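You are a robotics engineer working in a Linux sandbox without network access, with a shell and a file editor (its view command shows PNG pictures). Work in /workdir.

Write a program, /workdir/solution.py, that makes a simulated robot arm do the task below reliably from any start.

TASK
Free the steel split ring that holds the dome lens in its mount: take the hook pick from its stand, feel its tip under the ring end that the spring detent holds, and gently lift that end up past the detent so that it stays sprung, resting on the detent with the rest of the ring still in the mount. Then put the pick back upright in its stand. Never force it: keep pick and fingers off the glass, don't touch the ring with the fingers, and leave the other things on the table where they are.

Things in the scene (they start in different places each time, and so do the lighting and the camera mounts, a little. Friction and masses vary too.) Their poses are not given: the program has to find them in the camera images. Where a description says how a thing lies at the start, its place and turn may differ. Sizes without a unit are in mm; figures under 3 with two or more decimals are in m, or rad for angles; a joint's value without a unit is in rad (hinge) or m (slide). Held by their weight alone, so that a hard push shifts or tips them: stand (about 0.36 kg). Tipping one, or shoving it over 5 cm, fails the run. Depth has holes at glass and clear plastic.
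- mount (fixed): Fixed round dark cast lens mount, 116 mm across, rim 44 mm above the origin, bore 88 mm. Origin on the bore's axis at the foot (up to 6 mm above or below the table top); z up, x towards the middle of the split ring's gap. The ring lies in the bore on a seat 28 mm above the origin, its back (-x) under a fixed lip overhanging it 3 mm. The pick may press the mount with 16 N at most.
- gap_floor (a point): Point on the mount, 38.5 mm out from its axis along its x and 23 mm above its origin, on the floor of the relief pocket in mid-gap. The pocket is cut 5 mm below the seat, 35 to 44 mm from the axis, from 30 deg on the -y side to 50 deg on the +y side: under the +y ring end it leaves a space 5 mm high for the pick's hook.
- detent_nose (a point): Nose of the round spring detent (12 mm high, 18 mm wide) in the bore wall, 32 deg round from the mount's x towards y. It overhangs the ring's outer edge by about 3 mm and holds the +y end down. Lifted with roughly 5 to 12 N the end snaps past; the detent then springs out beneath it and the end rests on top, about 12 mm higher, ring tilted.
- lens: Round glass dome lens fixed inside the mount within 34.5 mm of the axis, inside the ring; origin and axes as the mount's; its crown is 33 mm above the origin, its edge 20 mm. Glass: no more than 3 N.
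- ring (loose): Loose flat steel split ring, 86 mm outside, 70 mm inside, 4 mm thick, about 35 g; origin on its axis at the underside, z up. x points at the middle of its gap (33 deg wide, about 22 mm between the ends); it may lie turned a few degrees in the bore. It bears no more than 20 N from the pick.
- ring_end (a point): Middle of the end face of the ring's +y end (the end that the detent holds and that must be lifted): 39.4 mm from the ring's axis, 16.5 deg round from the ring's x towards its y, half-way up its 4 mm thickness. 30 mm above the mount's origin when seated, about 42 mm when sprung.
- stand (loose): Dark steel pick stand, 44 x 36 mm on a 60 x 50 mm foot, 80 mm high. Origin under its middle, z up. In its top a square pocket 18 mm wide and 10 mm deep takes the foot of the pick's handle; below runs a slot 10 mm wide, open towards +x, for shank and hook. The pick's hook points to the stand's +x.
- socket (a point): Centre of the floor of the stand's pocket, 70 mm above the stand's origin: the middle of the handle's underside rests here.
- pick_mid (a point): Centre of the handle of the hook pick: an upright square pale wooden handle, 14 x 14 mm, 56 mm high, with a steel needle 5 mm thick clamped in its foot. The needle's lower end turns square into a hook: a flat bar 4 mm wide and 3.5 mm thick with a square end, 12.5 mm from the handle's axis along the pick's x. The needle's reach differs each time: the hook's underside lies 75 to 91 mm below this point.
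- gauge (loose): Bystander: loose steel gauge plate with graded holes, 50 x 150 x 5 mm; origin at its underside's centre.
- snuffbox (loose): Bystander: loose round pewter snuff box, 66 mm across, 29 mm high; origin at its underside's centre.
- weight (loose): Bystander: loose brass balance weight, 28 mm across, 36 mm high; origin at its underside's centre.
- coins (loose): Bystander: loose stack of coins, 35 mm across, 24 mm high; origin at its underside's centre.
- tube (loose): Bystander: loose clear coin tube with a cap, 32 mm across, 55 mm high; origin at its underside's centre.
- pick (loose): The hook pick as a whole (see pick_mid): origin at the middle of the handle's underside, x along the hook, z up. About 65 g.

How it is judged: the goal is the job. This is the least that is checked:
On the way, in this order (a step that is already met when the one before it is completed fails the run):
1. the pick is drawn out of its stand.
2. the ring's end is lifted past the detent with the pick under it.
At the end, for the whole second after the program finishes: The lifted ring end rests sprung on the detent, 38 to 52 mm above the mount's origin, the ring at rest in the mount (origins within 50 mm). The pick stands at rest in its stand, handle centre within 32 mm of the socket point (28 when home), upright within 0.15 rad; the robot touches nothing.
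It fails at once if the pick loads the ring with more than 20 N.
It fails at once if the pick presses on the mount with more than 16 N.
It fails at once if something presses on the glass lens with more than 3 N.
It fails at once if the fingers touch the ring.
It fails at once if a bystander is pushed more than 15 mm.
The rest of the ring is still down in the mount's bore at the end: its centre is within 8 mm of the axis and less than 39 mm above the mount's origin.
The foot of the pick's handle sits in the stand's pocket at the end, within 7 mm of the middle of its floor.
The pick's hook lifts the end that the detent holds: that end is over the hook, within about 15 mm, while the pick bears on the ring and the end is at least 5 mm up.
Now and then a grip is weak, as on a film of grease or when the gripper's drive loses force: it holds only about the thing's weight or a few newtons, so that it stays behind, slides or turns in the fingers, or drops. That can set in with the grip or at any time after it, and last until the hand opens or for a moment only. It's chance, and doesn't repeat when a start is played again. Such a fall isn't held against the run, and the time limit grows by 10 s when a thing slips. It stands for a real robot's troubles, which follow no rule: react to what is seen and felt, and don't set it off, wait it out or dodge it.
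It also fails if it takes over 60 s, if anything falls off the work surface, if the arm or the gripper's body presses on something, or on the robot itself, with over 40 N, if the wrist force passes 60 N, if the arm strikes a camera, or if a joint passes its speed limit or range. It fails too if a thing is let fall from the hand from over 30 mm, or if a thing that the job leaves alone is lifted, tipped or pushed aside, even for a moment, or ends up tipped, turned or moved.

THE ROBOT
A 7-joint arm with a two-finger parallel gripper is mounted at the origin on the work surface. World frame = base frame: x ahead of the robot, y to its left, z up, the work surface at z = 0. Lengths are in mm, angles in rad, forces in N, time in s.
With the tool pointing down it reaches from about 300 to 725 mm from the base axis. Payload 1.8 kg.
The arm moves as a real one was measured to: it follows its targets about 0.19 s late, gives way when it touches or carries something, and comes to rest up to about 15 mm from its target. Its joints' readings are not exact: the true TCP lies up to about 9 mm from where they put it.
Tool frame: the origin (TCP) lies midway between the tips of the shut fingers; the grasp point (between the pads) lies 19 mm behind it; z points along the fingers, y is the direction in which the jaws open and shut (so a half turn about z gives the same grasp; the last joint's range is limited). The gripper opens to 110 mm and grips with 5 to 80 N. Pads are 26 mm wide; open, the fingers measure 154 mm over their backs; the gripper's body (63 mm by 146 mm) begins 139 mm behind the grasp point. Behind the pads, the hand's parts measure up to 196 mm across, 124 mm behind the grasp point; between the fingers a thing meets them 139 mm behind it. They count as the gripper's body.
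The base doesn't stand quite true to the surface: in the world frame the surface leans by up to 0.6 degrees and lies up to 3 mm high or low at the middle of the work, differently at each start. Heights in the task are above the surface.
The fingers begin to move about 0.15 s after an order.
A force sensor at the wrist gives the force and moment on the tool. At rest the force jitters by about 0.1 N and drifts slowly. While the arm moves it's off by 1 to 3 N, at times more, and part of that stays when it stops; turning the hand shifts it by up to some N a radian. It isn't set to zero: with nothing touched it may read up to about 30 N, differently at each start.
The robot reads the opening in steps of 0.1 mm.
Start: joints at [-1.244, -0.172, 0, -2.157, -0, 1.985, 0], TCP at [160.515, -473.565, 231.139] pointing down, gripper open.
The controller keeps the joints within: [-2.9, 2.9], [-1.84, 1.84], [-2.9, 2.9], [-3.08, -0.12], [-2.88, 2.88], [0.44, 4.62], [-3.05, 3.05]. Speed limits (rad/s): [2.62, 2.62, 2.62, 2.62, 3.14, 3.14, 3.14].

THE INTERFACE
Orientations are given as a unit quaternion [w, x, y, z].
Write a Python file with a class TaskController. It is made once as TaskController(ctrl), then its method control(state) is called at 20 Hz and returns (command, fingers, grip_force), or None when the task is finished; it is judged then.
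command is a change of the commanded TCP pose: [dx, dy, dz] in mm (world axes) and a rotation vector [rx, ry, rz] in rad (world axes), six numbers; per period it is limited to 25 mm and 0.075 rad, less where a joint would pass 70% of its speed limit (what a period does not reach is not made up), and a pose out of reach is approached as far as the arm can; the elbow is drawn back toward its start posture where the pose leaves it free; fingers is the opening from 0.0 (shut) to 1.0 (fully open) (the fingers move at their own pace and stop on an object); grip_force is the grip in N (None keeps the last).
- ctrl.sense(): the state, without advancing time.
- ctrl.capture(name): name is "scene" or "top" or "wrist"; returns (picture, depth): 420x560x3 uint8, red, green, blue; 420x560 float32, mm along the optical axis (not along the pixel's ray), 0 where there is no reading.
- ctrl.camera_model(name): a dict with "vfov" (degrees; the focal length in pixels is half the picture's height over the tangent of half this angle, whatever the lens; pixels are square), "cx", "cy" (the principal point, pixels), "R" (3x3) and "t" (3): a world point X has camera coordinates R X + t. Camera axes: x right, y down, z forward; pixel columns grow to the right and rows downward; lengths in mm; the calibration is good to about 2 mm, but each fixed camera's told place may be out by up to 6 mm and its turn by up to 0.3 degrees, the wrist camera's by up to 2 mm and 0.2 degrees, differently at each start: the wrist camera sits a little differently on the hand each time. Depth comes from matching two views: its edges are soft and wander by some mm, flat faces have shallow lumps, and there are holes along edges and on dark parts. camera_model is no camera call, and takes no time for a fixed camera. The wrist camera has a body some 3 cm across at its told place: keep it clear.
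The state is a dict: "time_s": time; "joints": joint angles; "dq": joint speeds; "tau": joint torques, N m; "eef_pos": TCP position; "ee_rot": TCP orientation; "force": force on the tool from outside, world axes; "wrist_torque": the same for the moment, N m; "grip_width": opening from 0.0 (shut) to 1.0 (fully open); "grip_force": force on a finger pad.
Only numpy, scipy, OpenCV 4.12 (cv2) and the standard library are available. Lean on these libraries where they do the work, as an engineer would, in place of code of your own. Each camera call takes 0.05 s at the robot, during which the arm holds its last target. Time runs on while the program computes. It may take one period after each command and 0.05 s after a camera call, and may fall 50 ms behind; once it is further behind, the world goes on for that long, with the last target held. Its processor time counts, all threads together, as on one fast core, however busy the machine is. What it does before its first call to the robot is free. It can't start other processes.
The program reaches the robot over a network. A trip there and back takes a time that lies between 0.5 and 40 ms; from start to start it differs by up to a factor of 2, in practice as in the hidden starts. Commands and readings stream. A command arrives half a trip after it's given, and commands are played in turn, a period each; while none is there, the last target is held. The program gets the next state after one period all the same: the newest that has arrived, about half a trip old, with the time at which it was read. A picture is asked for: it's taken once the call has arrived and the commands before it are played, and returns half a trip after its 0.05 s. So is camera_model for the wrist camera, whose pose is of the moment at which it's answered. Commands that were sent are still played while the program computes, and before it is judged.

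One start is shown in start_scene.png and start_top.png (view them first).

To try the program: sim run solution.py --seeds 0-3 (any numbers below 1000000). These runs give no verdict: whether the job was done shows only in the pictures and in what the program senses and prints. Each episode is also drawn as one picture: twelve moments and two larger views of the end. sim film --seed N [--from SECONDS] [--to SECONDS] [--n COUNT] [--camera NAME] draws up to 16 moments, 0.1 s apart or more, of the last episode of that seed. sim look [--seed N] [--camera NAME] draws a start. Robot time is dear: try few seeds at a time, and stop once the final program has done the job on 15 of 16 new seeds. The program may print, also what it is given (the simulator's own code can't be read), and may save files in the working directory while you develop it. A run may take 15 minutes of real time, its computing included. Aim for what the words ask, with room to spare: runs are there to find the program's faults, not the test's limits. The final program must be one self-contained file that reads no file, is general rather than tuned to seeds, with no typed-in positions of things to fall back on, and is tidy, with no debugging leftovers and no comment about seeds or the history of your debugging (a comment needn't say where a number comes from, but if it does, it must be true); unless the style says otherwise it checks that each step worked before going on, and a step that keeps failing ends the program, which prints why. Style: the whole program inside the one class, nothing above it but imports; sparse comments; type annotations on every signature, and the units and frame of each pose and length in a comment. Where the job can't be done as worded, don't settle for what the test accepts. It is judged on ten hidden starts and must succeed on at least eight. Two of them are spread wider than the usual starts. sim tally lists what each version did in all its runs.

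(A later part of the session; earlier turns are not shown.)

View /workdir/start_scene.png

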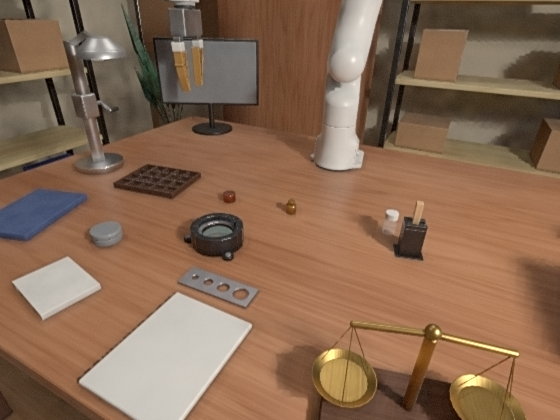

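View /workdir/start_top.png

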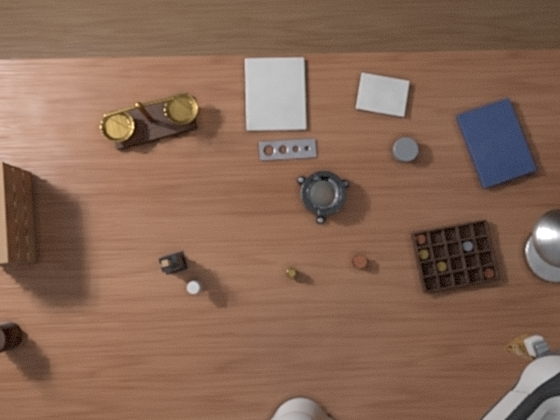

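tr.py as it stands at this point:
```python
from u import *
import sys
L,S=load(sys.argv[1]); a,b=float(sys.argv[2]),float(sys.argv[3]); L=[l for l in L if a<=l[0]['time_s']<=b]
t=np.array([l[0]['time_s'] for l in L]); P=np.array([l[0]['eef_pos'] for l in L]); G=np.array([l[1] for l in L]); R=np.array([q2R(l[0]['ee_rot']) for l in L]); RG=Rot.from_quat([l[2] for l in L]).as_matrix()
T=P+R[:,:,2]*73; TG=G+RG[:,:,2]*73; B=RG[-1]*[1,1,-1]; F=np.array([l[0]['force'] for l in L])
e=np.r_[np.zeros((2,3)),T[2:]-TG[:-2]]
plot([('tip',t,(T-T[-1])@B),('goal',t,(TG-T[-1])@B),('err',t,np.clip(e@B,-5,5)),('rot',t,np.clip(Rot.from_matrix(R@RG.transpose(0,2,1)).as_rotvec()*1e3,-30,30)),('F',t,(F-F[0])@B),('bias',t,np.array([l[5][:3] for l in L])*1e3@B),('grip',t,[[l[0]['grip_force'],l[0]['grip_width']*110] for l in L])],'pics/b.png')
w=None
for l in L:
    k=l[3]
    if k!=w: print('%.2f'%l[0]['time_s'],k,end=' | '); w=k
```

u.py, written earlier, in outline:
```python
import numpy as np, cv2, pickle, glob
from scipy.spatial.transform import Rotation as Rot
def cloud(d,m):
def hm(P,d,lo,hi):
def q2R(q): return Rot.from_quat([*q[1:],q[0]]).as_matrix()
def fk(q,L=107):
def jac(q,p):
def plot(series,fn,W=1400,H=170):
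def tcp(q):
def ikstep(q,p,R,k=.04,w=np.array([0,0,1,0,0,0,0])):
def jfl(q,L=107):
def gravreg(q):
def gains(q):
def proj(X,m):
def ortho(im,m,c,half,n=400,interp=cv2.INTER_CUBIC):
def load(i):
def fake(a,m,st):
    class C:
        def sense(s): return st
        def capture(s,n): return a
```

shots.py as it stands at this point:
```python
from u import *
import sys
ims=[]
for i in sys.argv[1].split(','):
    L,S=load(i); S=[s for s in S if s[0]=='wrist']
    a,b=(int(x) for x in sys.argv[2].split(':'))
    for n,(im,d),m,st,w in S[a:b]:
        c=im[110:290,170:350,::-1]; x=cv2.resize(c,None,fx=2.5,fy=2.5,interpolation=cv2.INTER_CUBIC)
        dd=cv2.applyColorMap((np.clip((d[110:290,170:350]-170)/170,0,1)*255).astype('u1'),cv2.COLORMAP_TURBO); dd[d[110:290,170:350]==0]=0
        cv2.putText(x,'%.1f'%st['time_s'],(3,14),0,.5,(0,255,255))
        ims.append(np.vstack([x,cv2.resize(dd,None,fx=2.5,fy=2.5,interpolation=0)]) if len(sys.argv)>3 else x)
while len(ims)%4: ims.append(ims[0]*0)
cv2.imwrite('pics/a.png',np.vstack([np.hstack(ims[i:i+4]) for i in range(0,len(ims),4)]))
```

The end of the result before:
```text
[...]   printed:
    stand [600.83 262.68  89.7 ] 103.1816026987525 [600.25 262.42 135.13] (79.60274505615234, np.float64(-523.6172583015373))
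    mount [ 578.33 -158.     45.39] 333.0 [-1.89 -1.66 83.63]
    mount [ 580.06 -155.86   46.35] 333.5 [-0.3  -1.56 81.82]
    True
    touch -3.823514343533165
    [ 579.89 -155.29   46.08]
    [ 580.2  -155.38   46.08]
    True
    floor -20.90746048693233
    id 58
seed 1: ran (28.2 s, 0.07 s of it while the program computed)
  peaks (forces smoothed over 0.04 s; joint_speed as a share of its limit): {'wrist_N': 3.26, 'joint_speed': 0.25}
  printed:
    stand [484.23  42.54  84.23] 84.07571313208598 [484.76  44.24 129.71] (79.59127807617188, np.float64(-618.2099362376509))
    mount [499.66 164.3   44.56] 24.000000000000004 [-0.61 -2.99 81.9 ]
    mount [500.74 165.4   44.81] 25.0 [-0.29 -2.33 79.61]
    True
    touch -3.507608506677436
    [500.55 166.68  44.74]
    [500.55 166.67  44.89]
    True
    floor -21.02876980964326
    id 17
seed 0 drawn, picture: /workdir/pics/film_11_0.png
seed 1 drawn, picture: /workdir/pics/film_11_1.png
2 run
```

```bash
cd /workdir; sed -i 's/\[110:290,170:350/[130:270,190:330/g; s/fx=2.5,fy=2.5/fx=3,fy=3/g' shots.py; python3 shots.py 58,17 5:15; python3 tr.py 58 13 31
```

View /workdir/pics/a.png

View /workdir/pics/b.png

```text
13.04 run:345/move:138 | 14.14 run:346/settle:121 | 14.44 run:351/move:138 | 15.16 run:352/wait:111 | 15.46 run:353/feel:144 | 16.86 run:354/wait:111 | 17.16 run:359/move:138 | 17.88 run:360/move:138 | 18.52 run:361/settle:121 | 18.73 run:364/feel:144 | 20.85 run:365/wait:111 | 21.05 run:374 | 22.52 run:375/wait:111 | 22.92 run:385 | 24.03 run:389/wait:111 | 25.03 run:391/move:138 | 25.76 run:392/wait:111 | 26.16 run:396 | 27.23 run:397/wait:111 | 27.52 run:399/move:138 | 28.59 run:400/wait:111 | 28.89  |
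```

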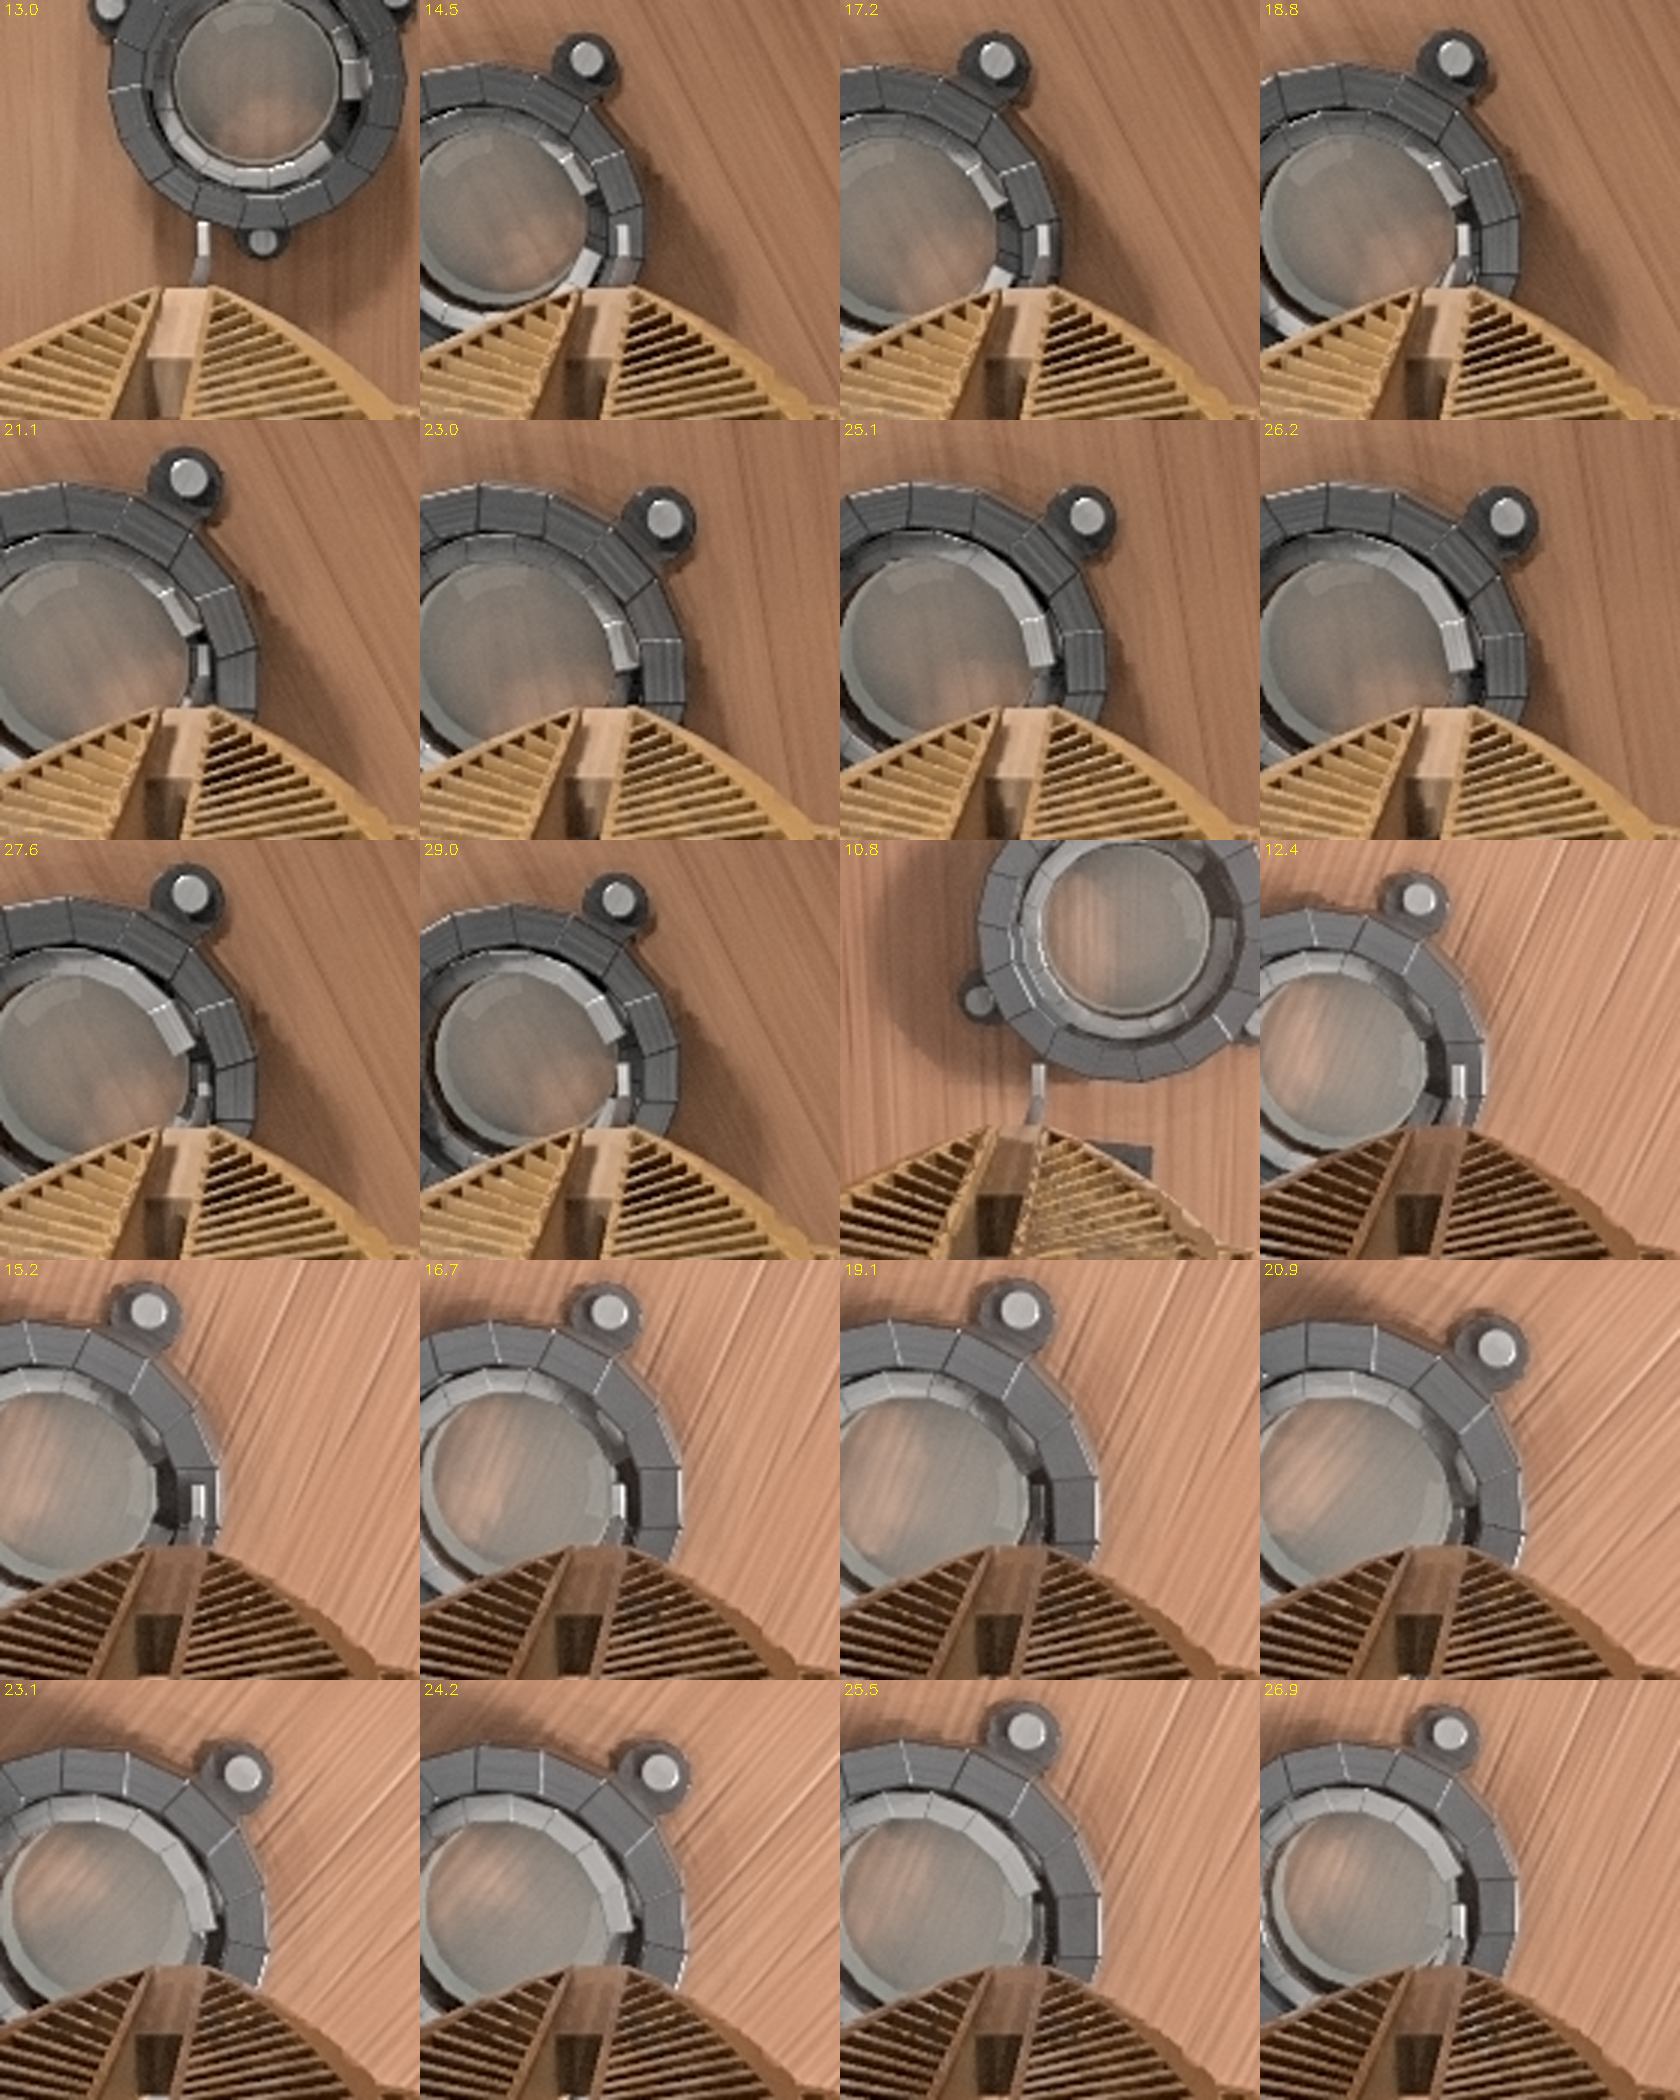

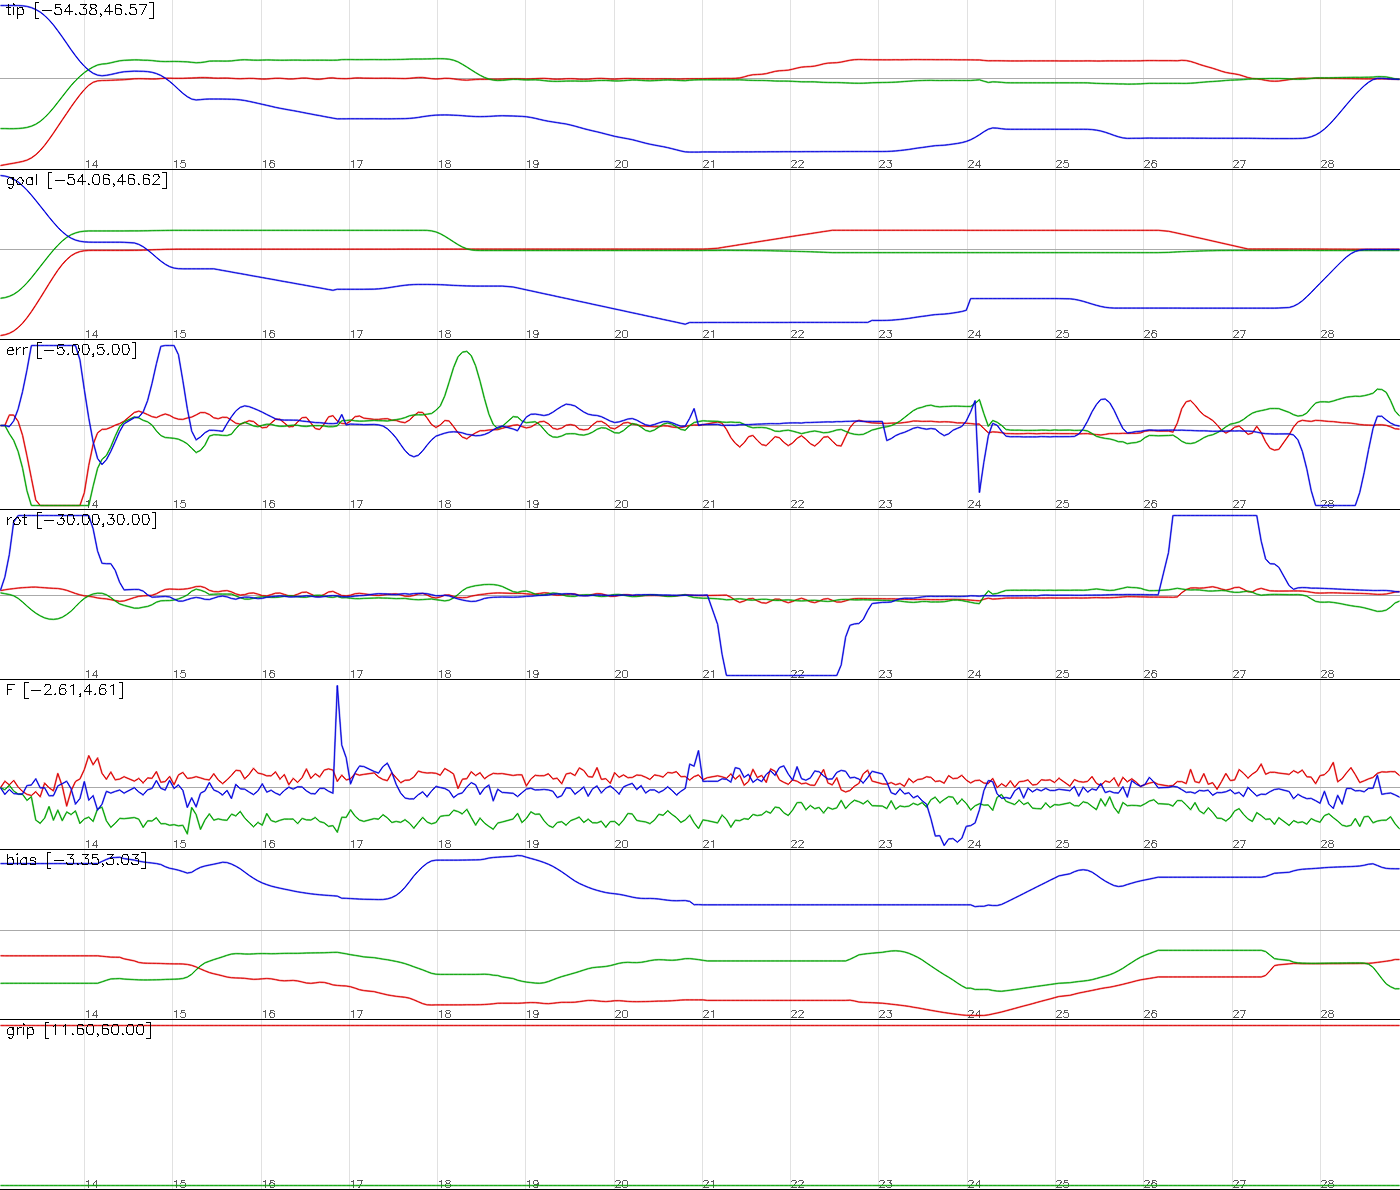

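```bash
cd /workdir; cat > ring.py <<'E'
from u import *
import sys
Pl=[]; ims=[]
for i in sys.argv[1].split(','):
    L,S=load(i); Y=[]
    c=fake(*S[5+1][1:4]); mt=c.find_mount(c.look(),c.survey()[0] if 0 else fake(*S[0][1:4]).survey()[0])
    for k in(7,12,13,15):
        c=fake(*S[k][1:4]); v=c.look(); m=c.find_mount(v,mt.rim[:2]); a=mt.gap+np.radians(np.arange(-40,200.))
        h=np.nanmedian(c.sample(v,v.height,c.above(v,m.rim[:2]+c.heading(a)[:,None]*np.arange(37,40.1,.5)[:,None],m.level-8)),1)-m.level+44
        Y.append(np.nan_to_num(np.clip(h,18,50),nan=18))
        ims.append(ortho(hm(np.dstack([v.height-m.level+44]*3),S[k][1][1],18,50),S[k][2],m.rim,65,350,0))
    Pl.append((i,np.arange(-40,200.)/10,np.array(Y).T))
plot(Pl,'pics/a.png',H=300); cv2.imwrite('pics/a.png',np.vstack([cv2.imread('pics/a.png'),np.hstack(ims[:4]),np.hstack(ims[4:])]))
E
python3 ring.py 58,17 2>/dev/null; python3 tr.py 17 18 27; sim film --seed 1 --from 20 --to 28 --n 8 --camera scene
```

View /workdir/pics/a.png

View /workdir/pics/film_11_1.png

```text
18.04 run:364/feel:144 | 18.79 run:365/wait:111 | 18.99 run:374 | 20.46 run:375/wait:111 | 20.86 run:385 | 21.98 run:389/wait:111 | 22.98 run:391/move:138 | 23.70 run:392/wait:111 | 24.10 run:396 | 25.17 run:397/wait:111 | 25.47 run:399/move:138 | 26.53 run:400/wait:111 | 26.83  | picture: /workdir/pics/part_0_1.png
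```

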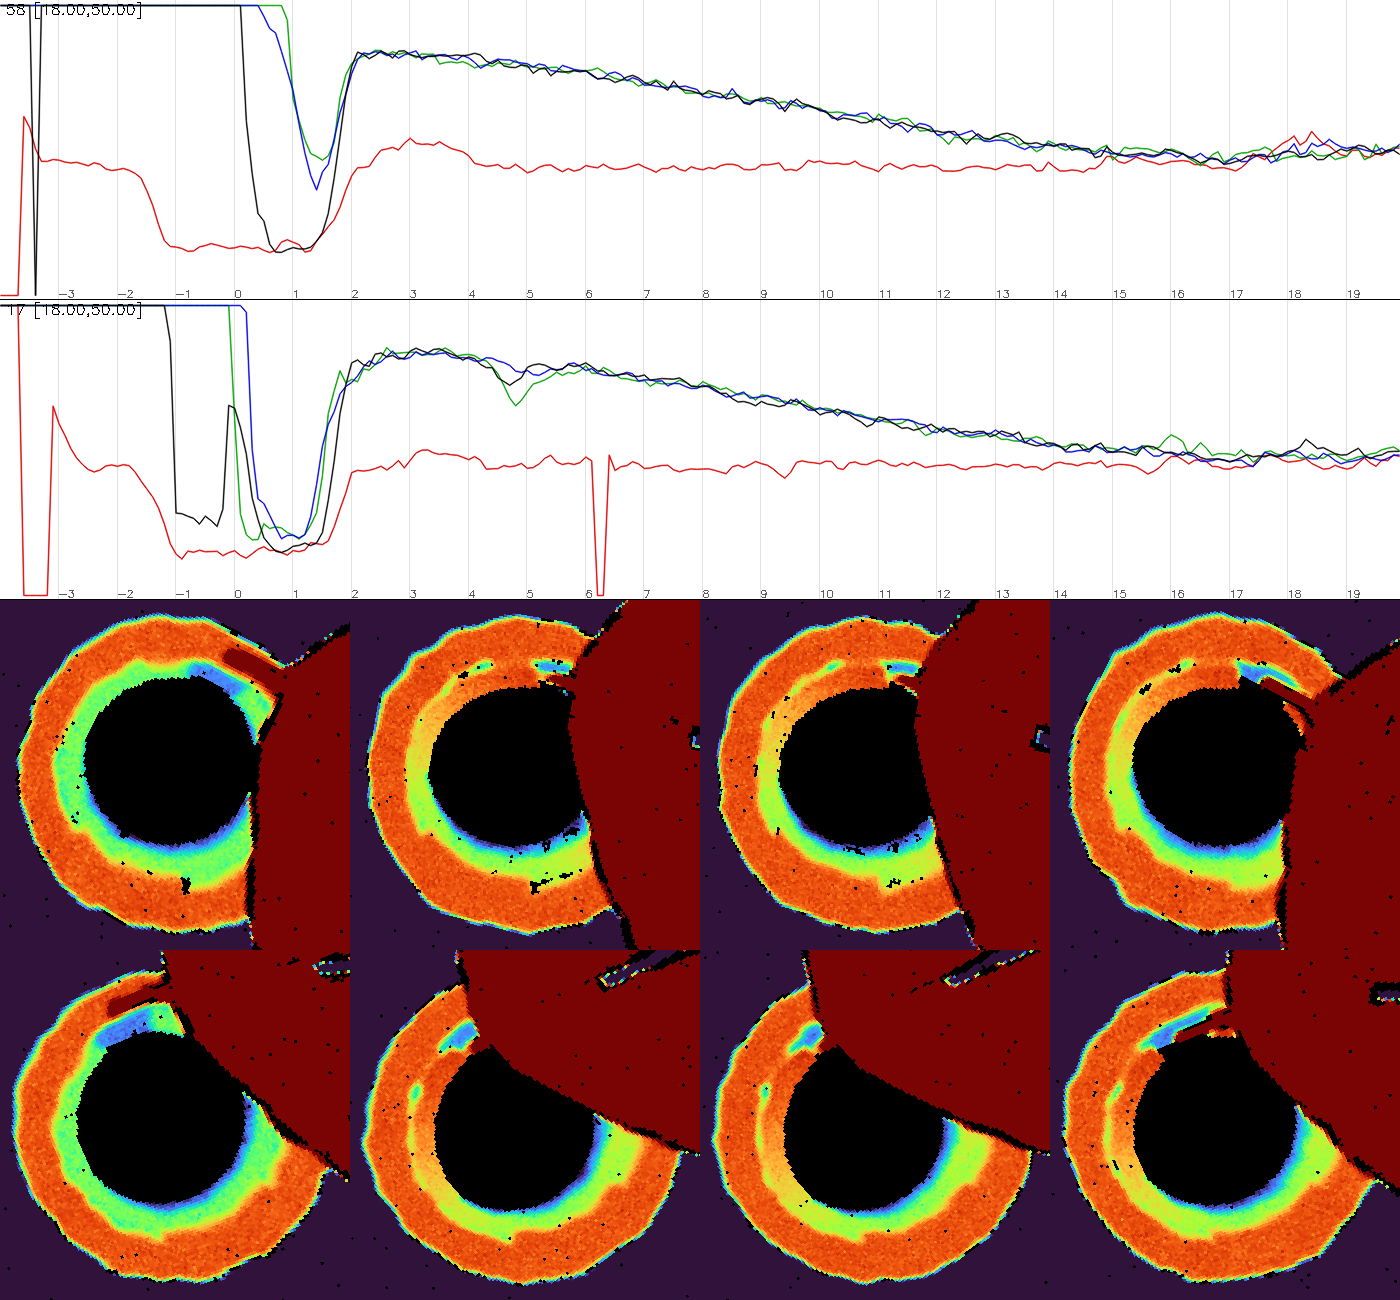

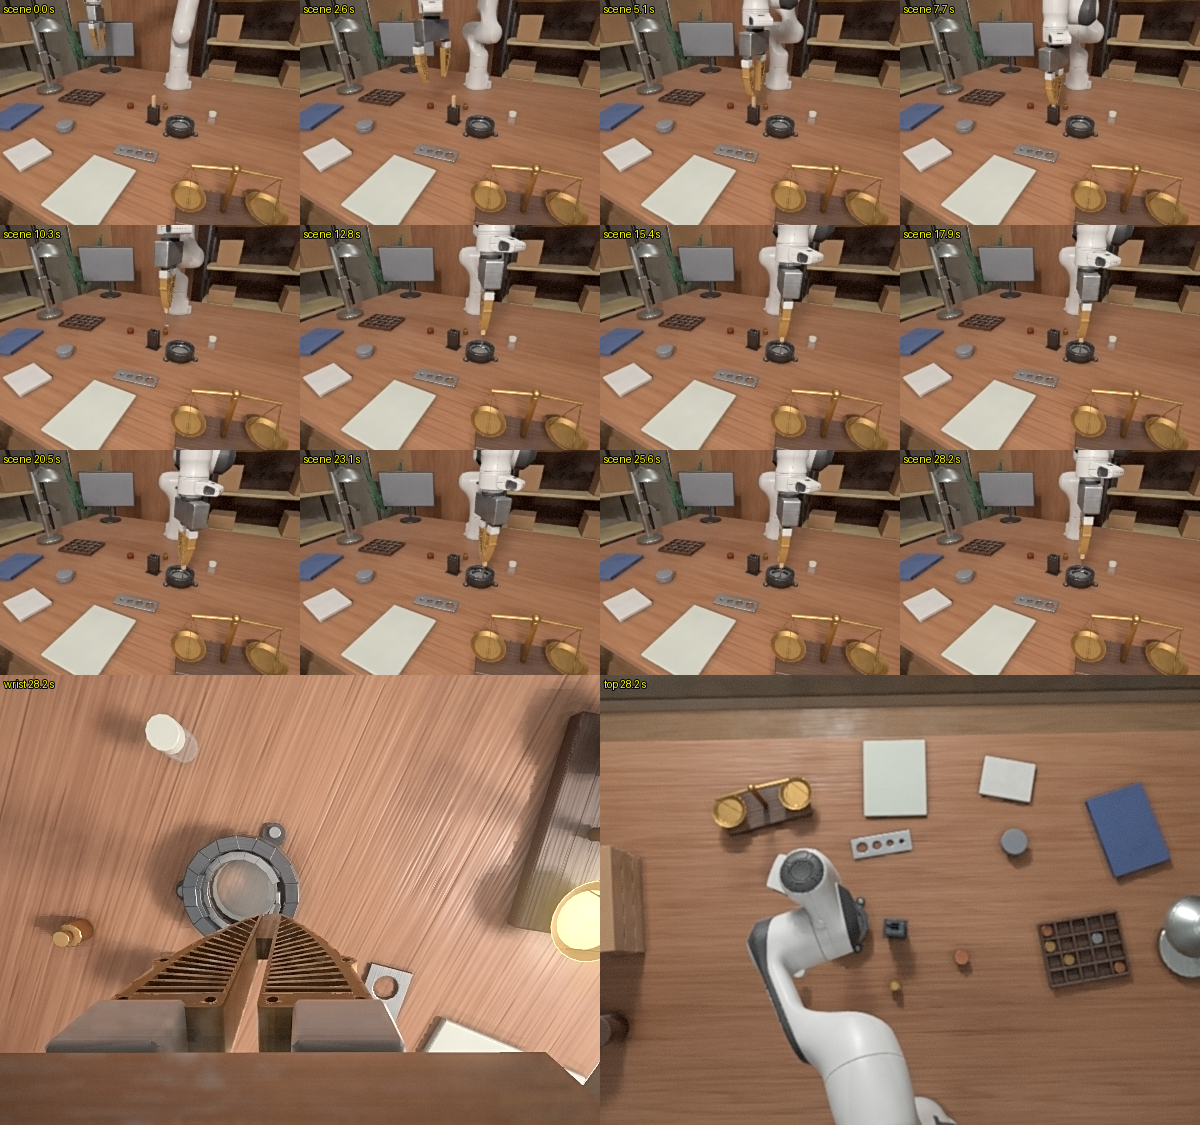

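```bash
cd /workdir; cat > pk.py <<'E'
from u import *
import sys
ims=[]
for spec in sys.argv[1:]:
  i,ks=spec.split(':'); L,S=load(i)
  for k in map(int,ks.split(',')):
    c=fake(*S[k][1:4]); v=c.look(); P=(v.points.reshape(-1,3)-v.tcp)@v.tool.as_matrix(); P=P[(abs(P[:,1])<12)&(abs(P[:,0])<60)&(P[:,2]<130)]
    im=np.full((760,400,3),255,'u1')
    for g in range(-60,130,10): cv2.line(im,(0,(g+60)*4),(400,(g+60)*4),(120,)*3 if g==0 else (230,)*3); cv2.line(im,((g+40)*4,0),((g+40)*4,760),(120,)*3 if g==0 else (230,)*3)
    for p in P[np.argsort(-abs(P[:,1]+1.5))]:
        y=p[1]+1.5; cv2.circle(im,(int((p[0]+40)*4),int((p[2]+60)*4)),1,(0,0,0) if abs(y)<3 else ((0,0,255) if y>0 else (255,100,0)) if abs(y)<6 else (200,200,200),-1)
    cv2.putText(im,'%s %.1f'%(i,S[k][3]['time_s']),(3,14),0,.5,0); ims.append(im)
while len(ims)%4: ims.append(im*0)
cv2.imwrite('pics/a.png',np.vstack([np.hstack(ims[i:i+4]) for i in range(0,len(ims),4)]))
E
python3 pk.py 58:3,4,5,7 17:3,5,6,7
```

View /workdir/pics/a.png

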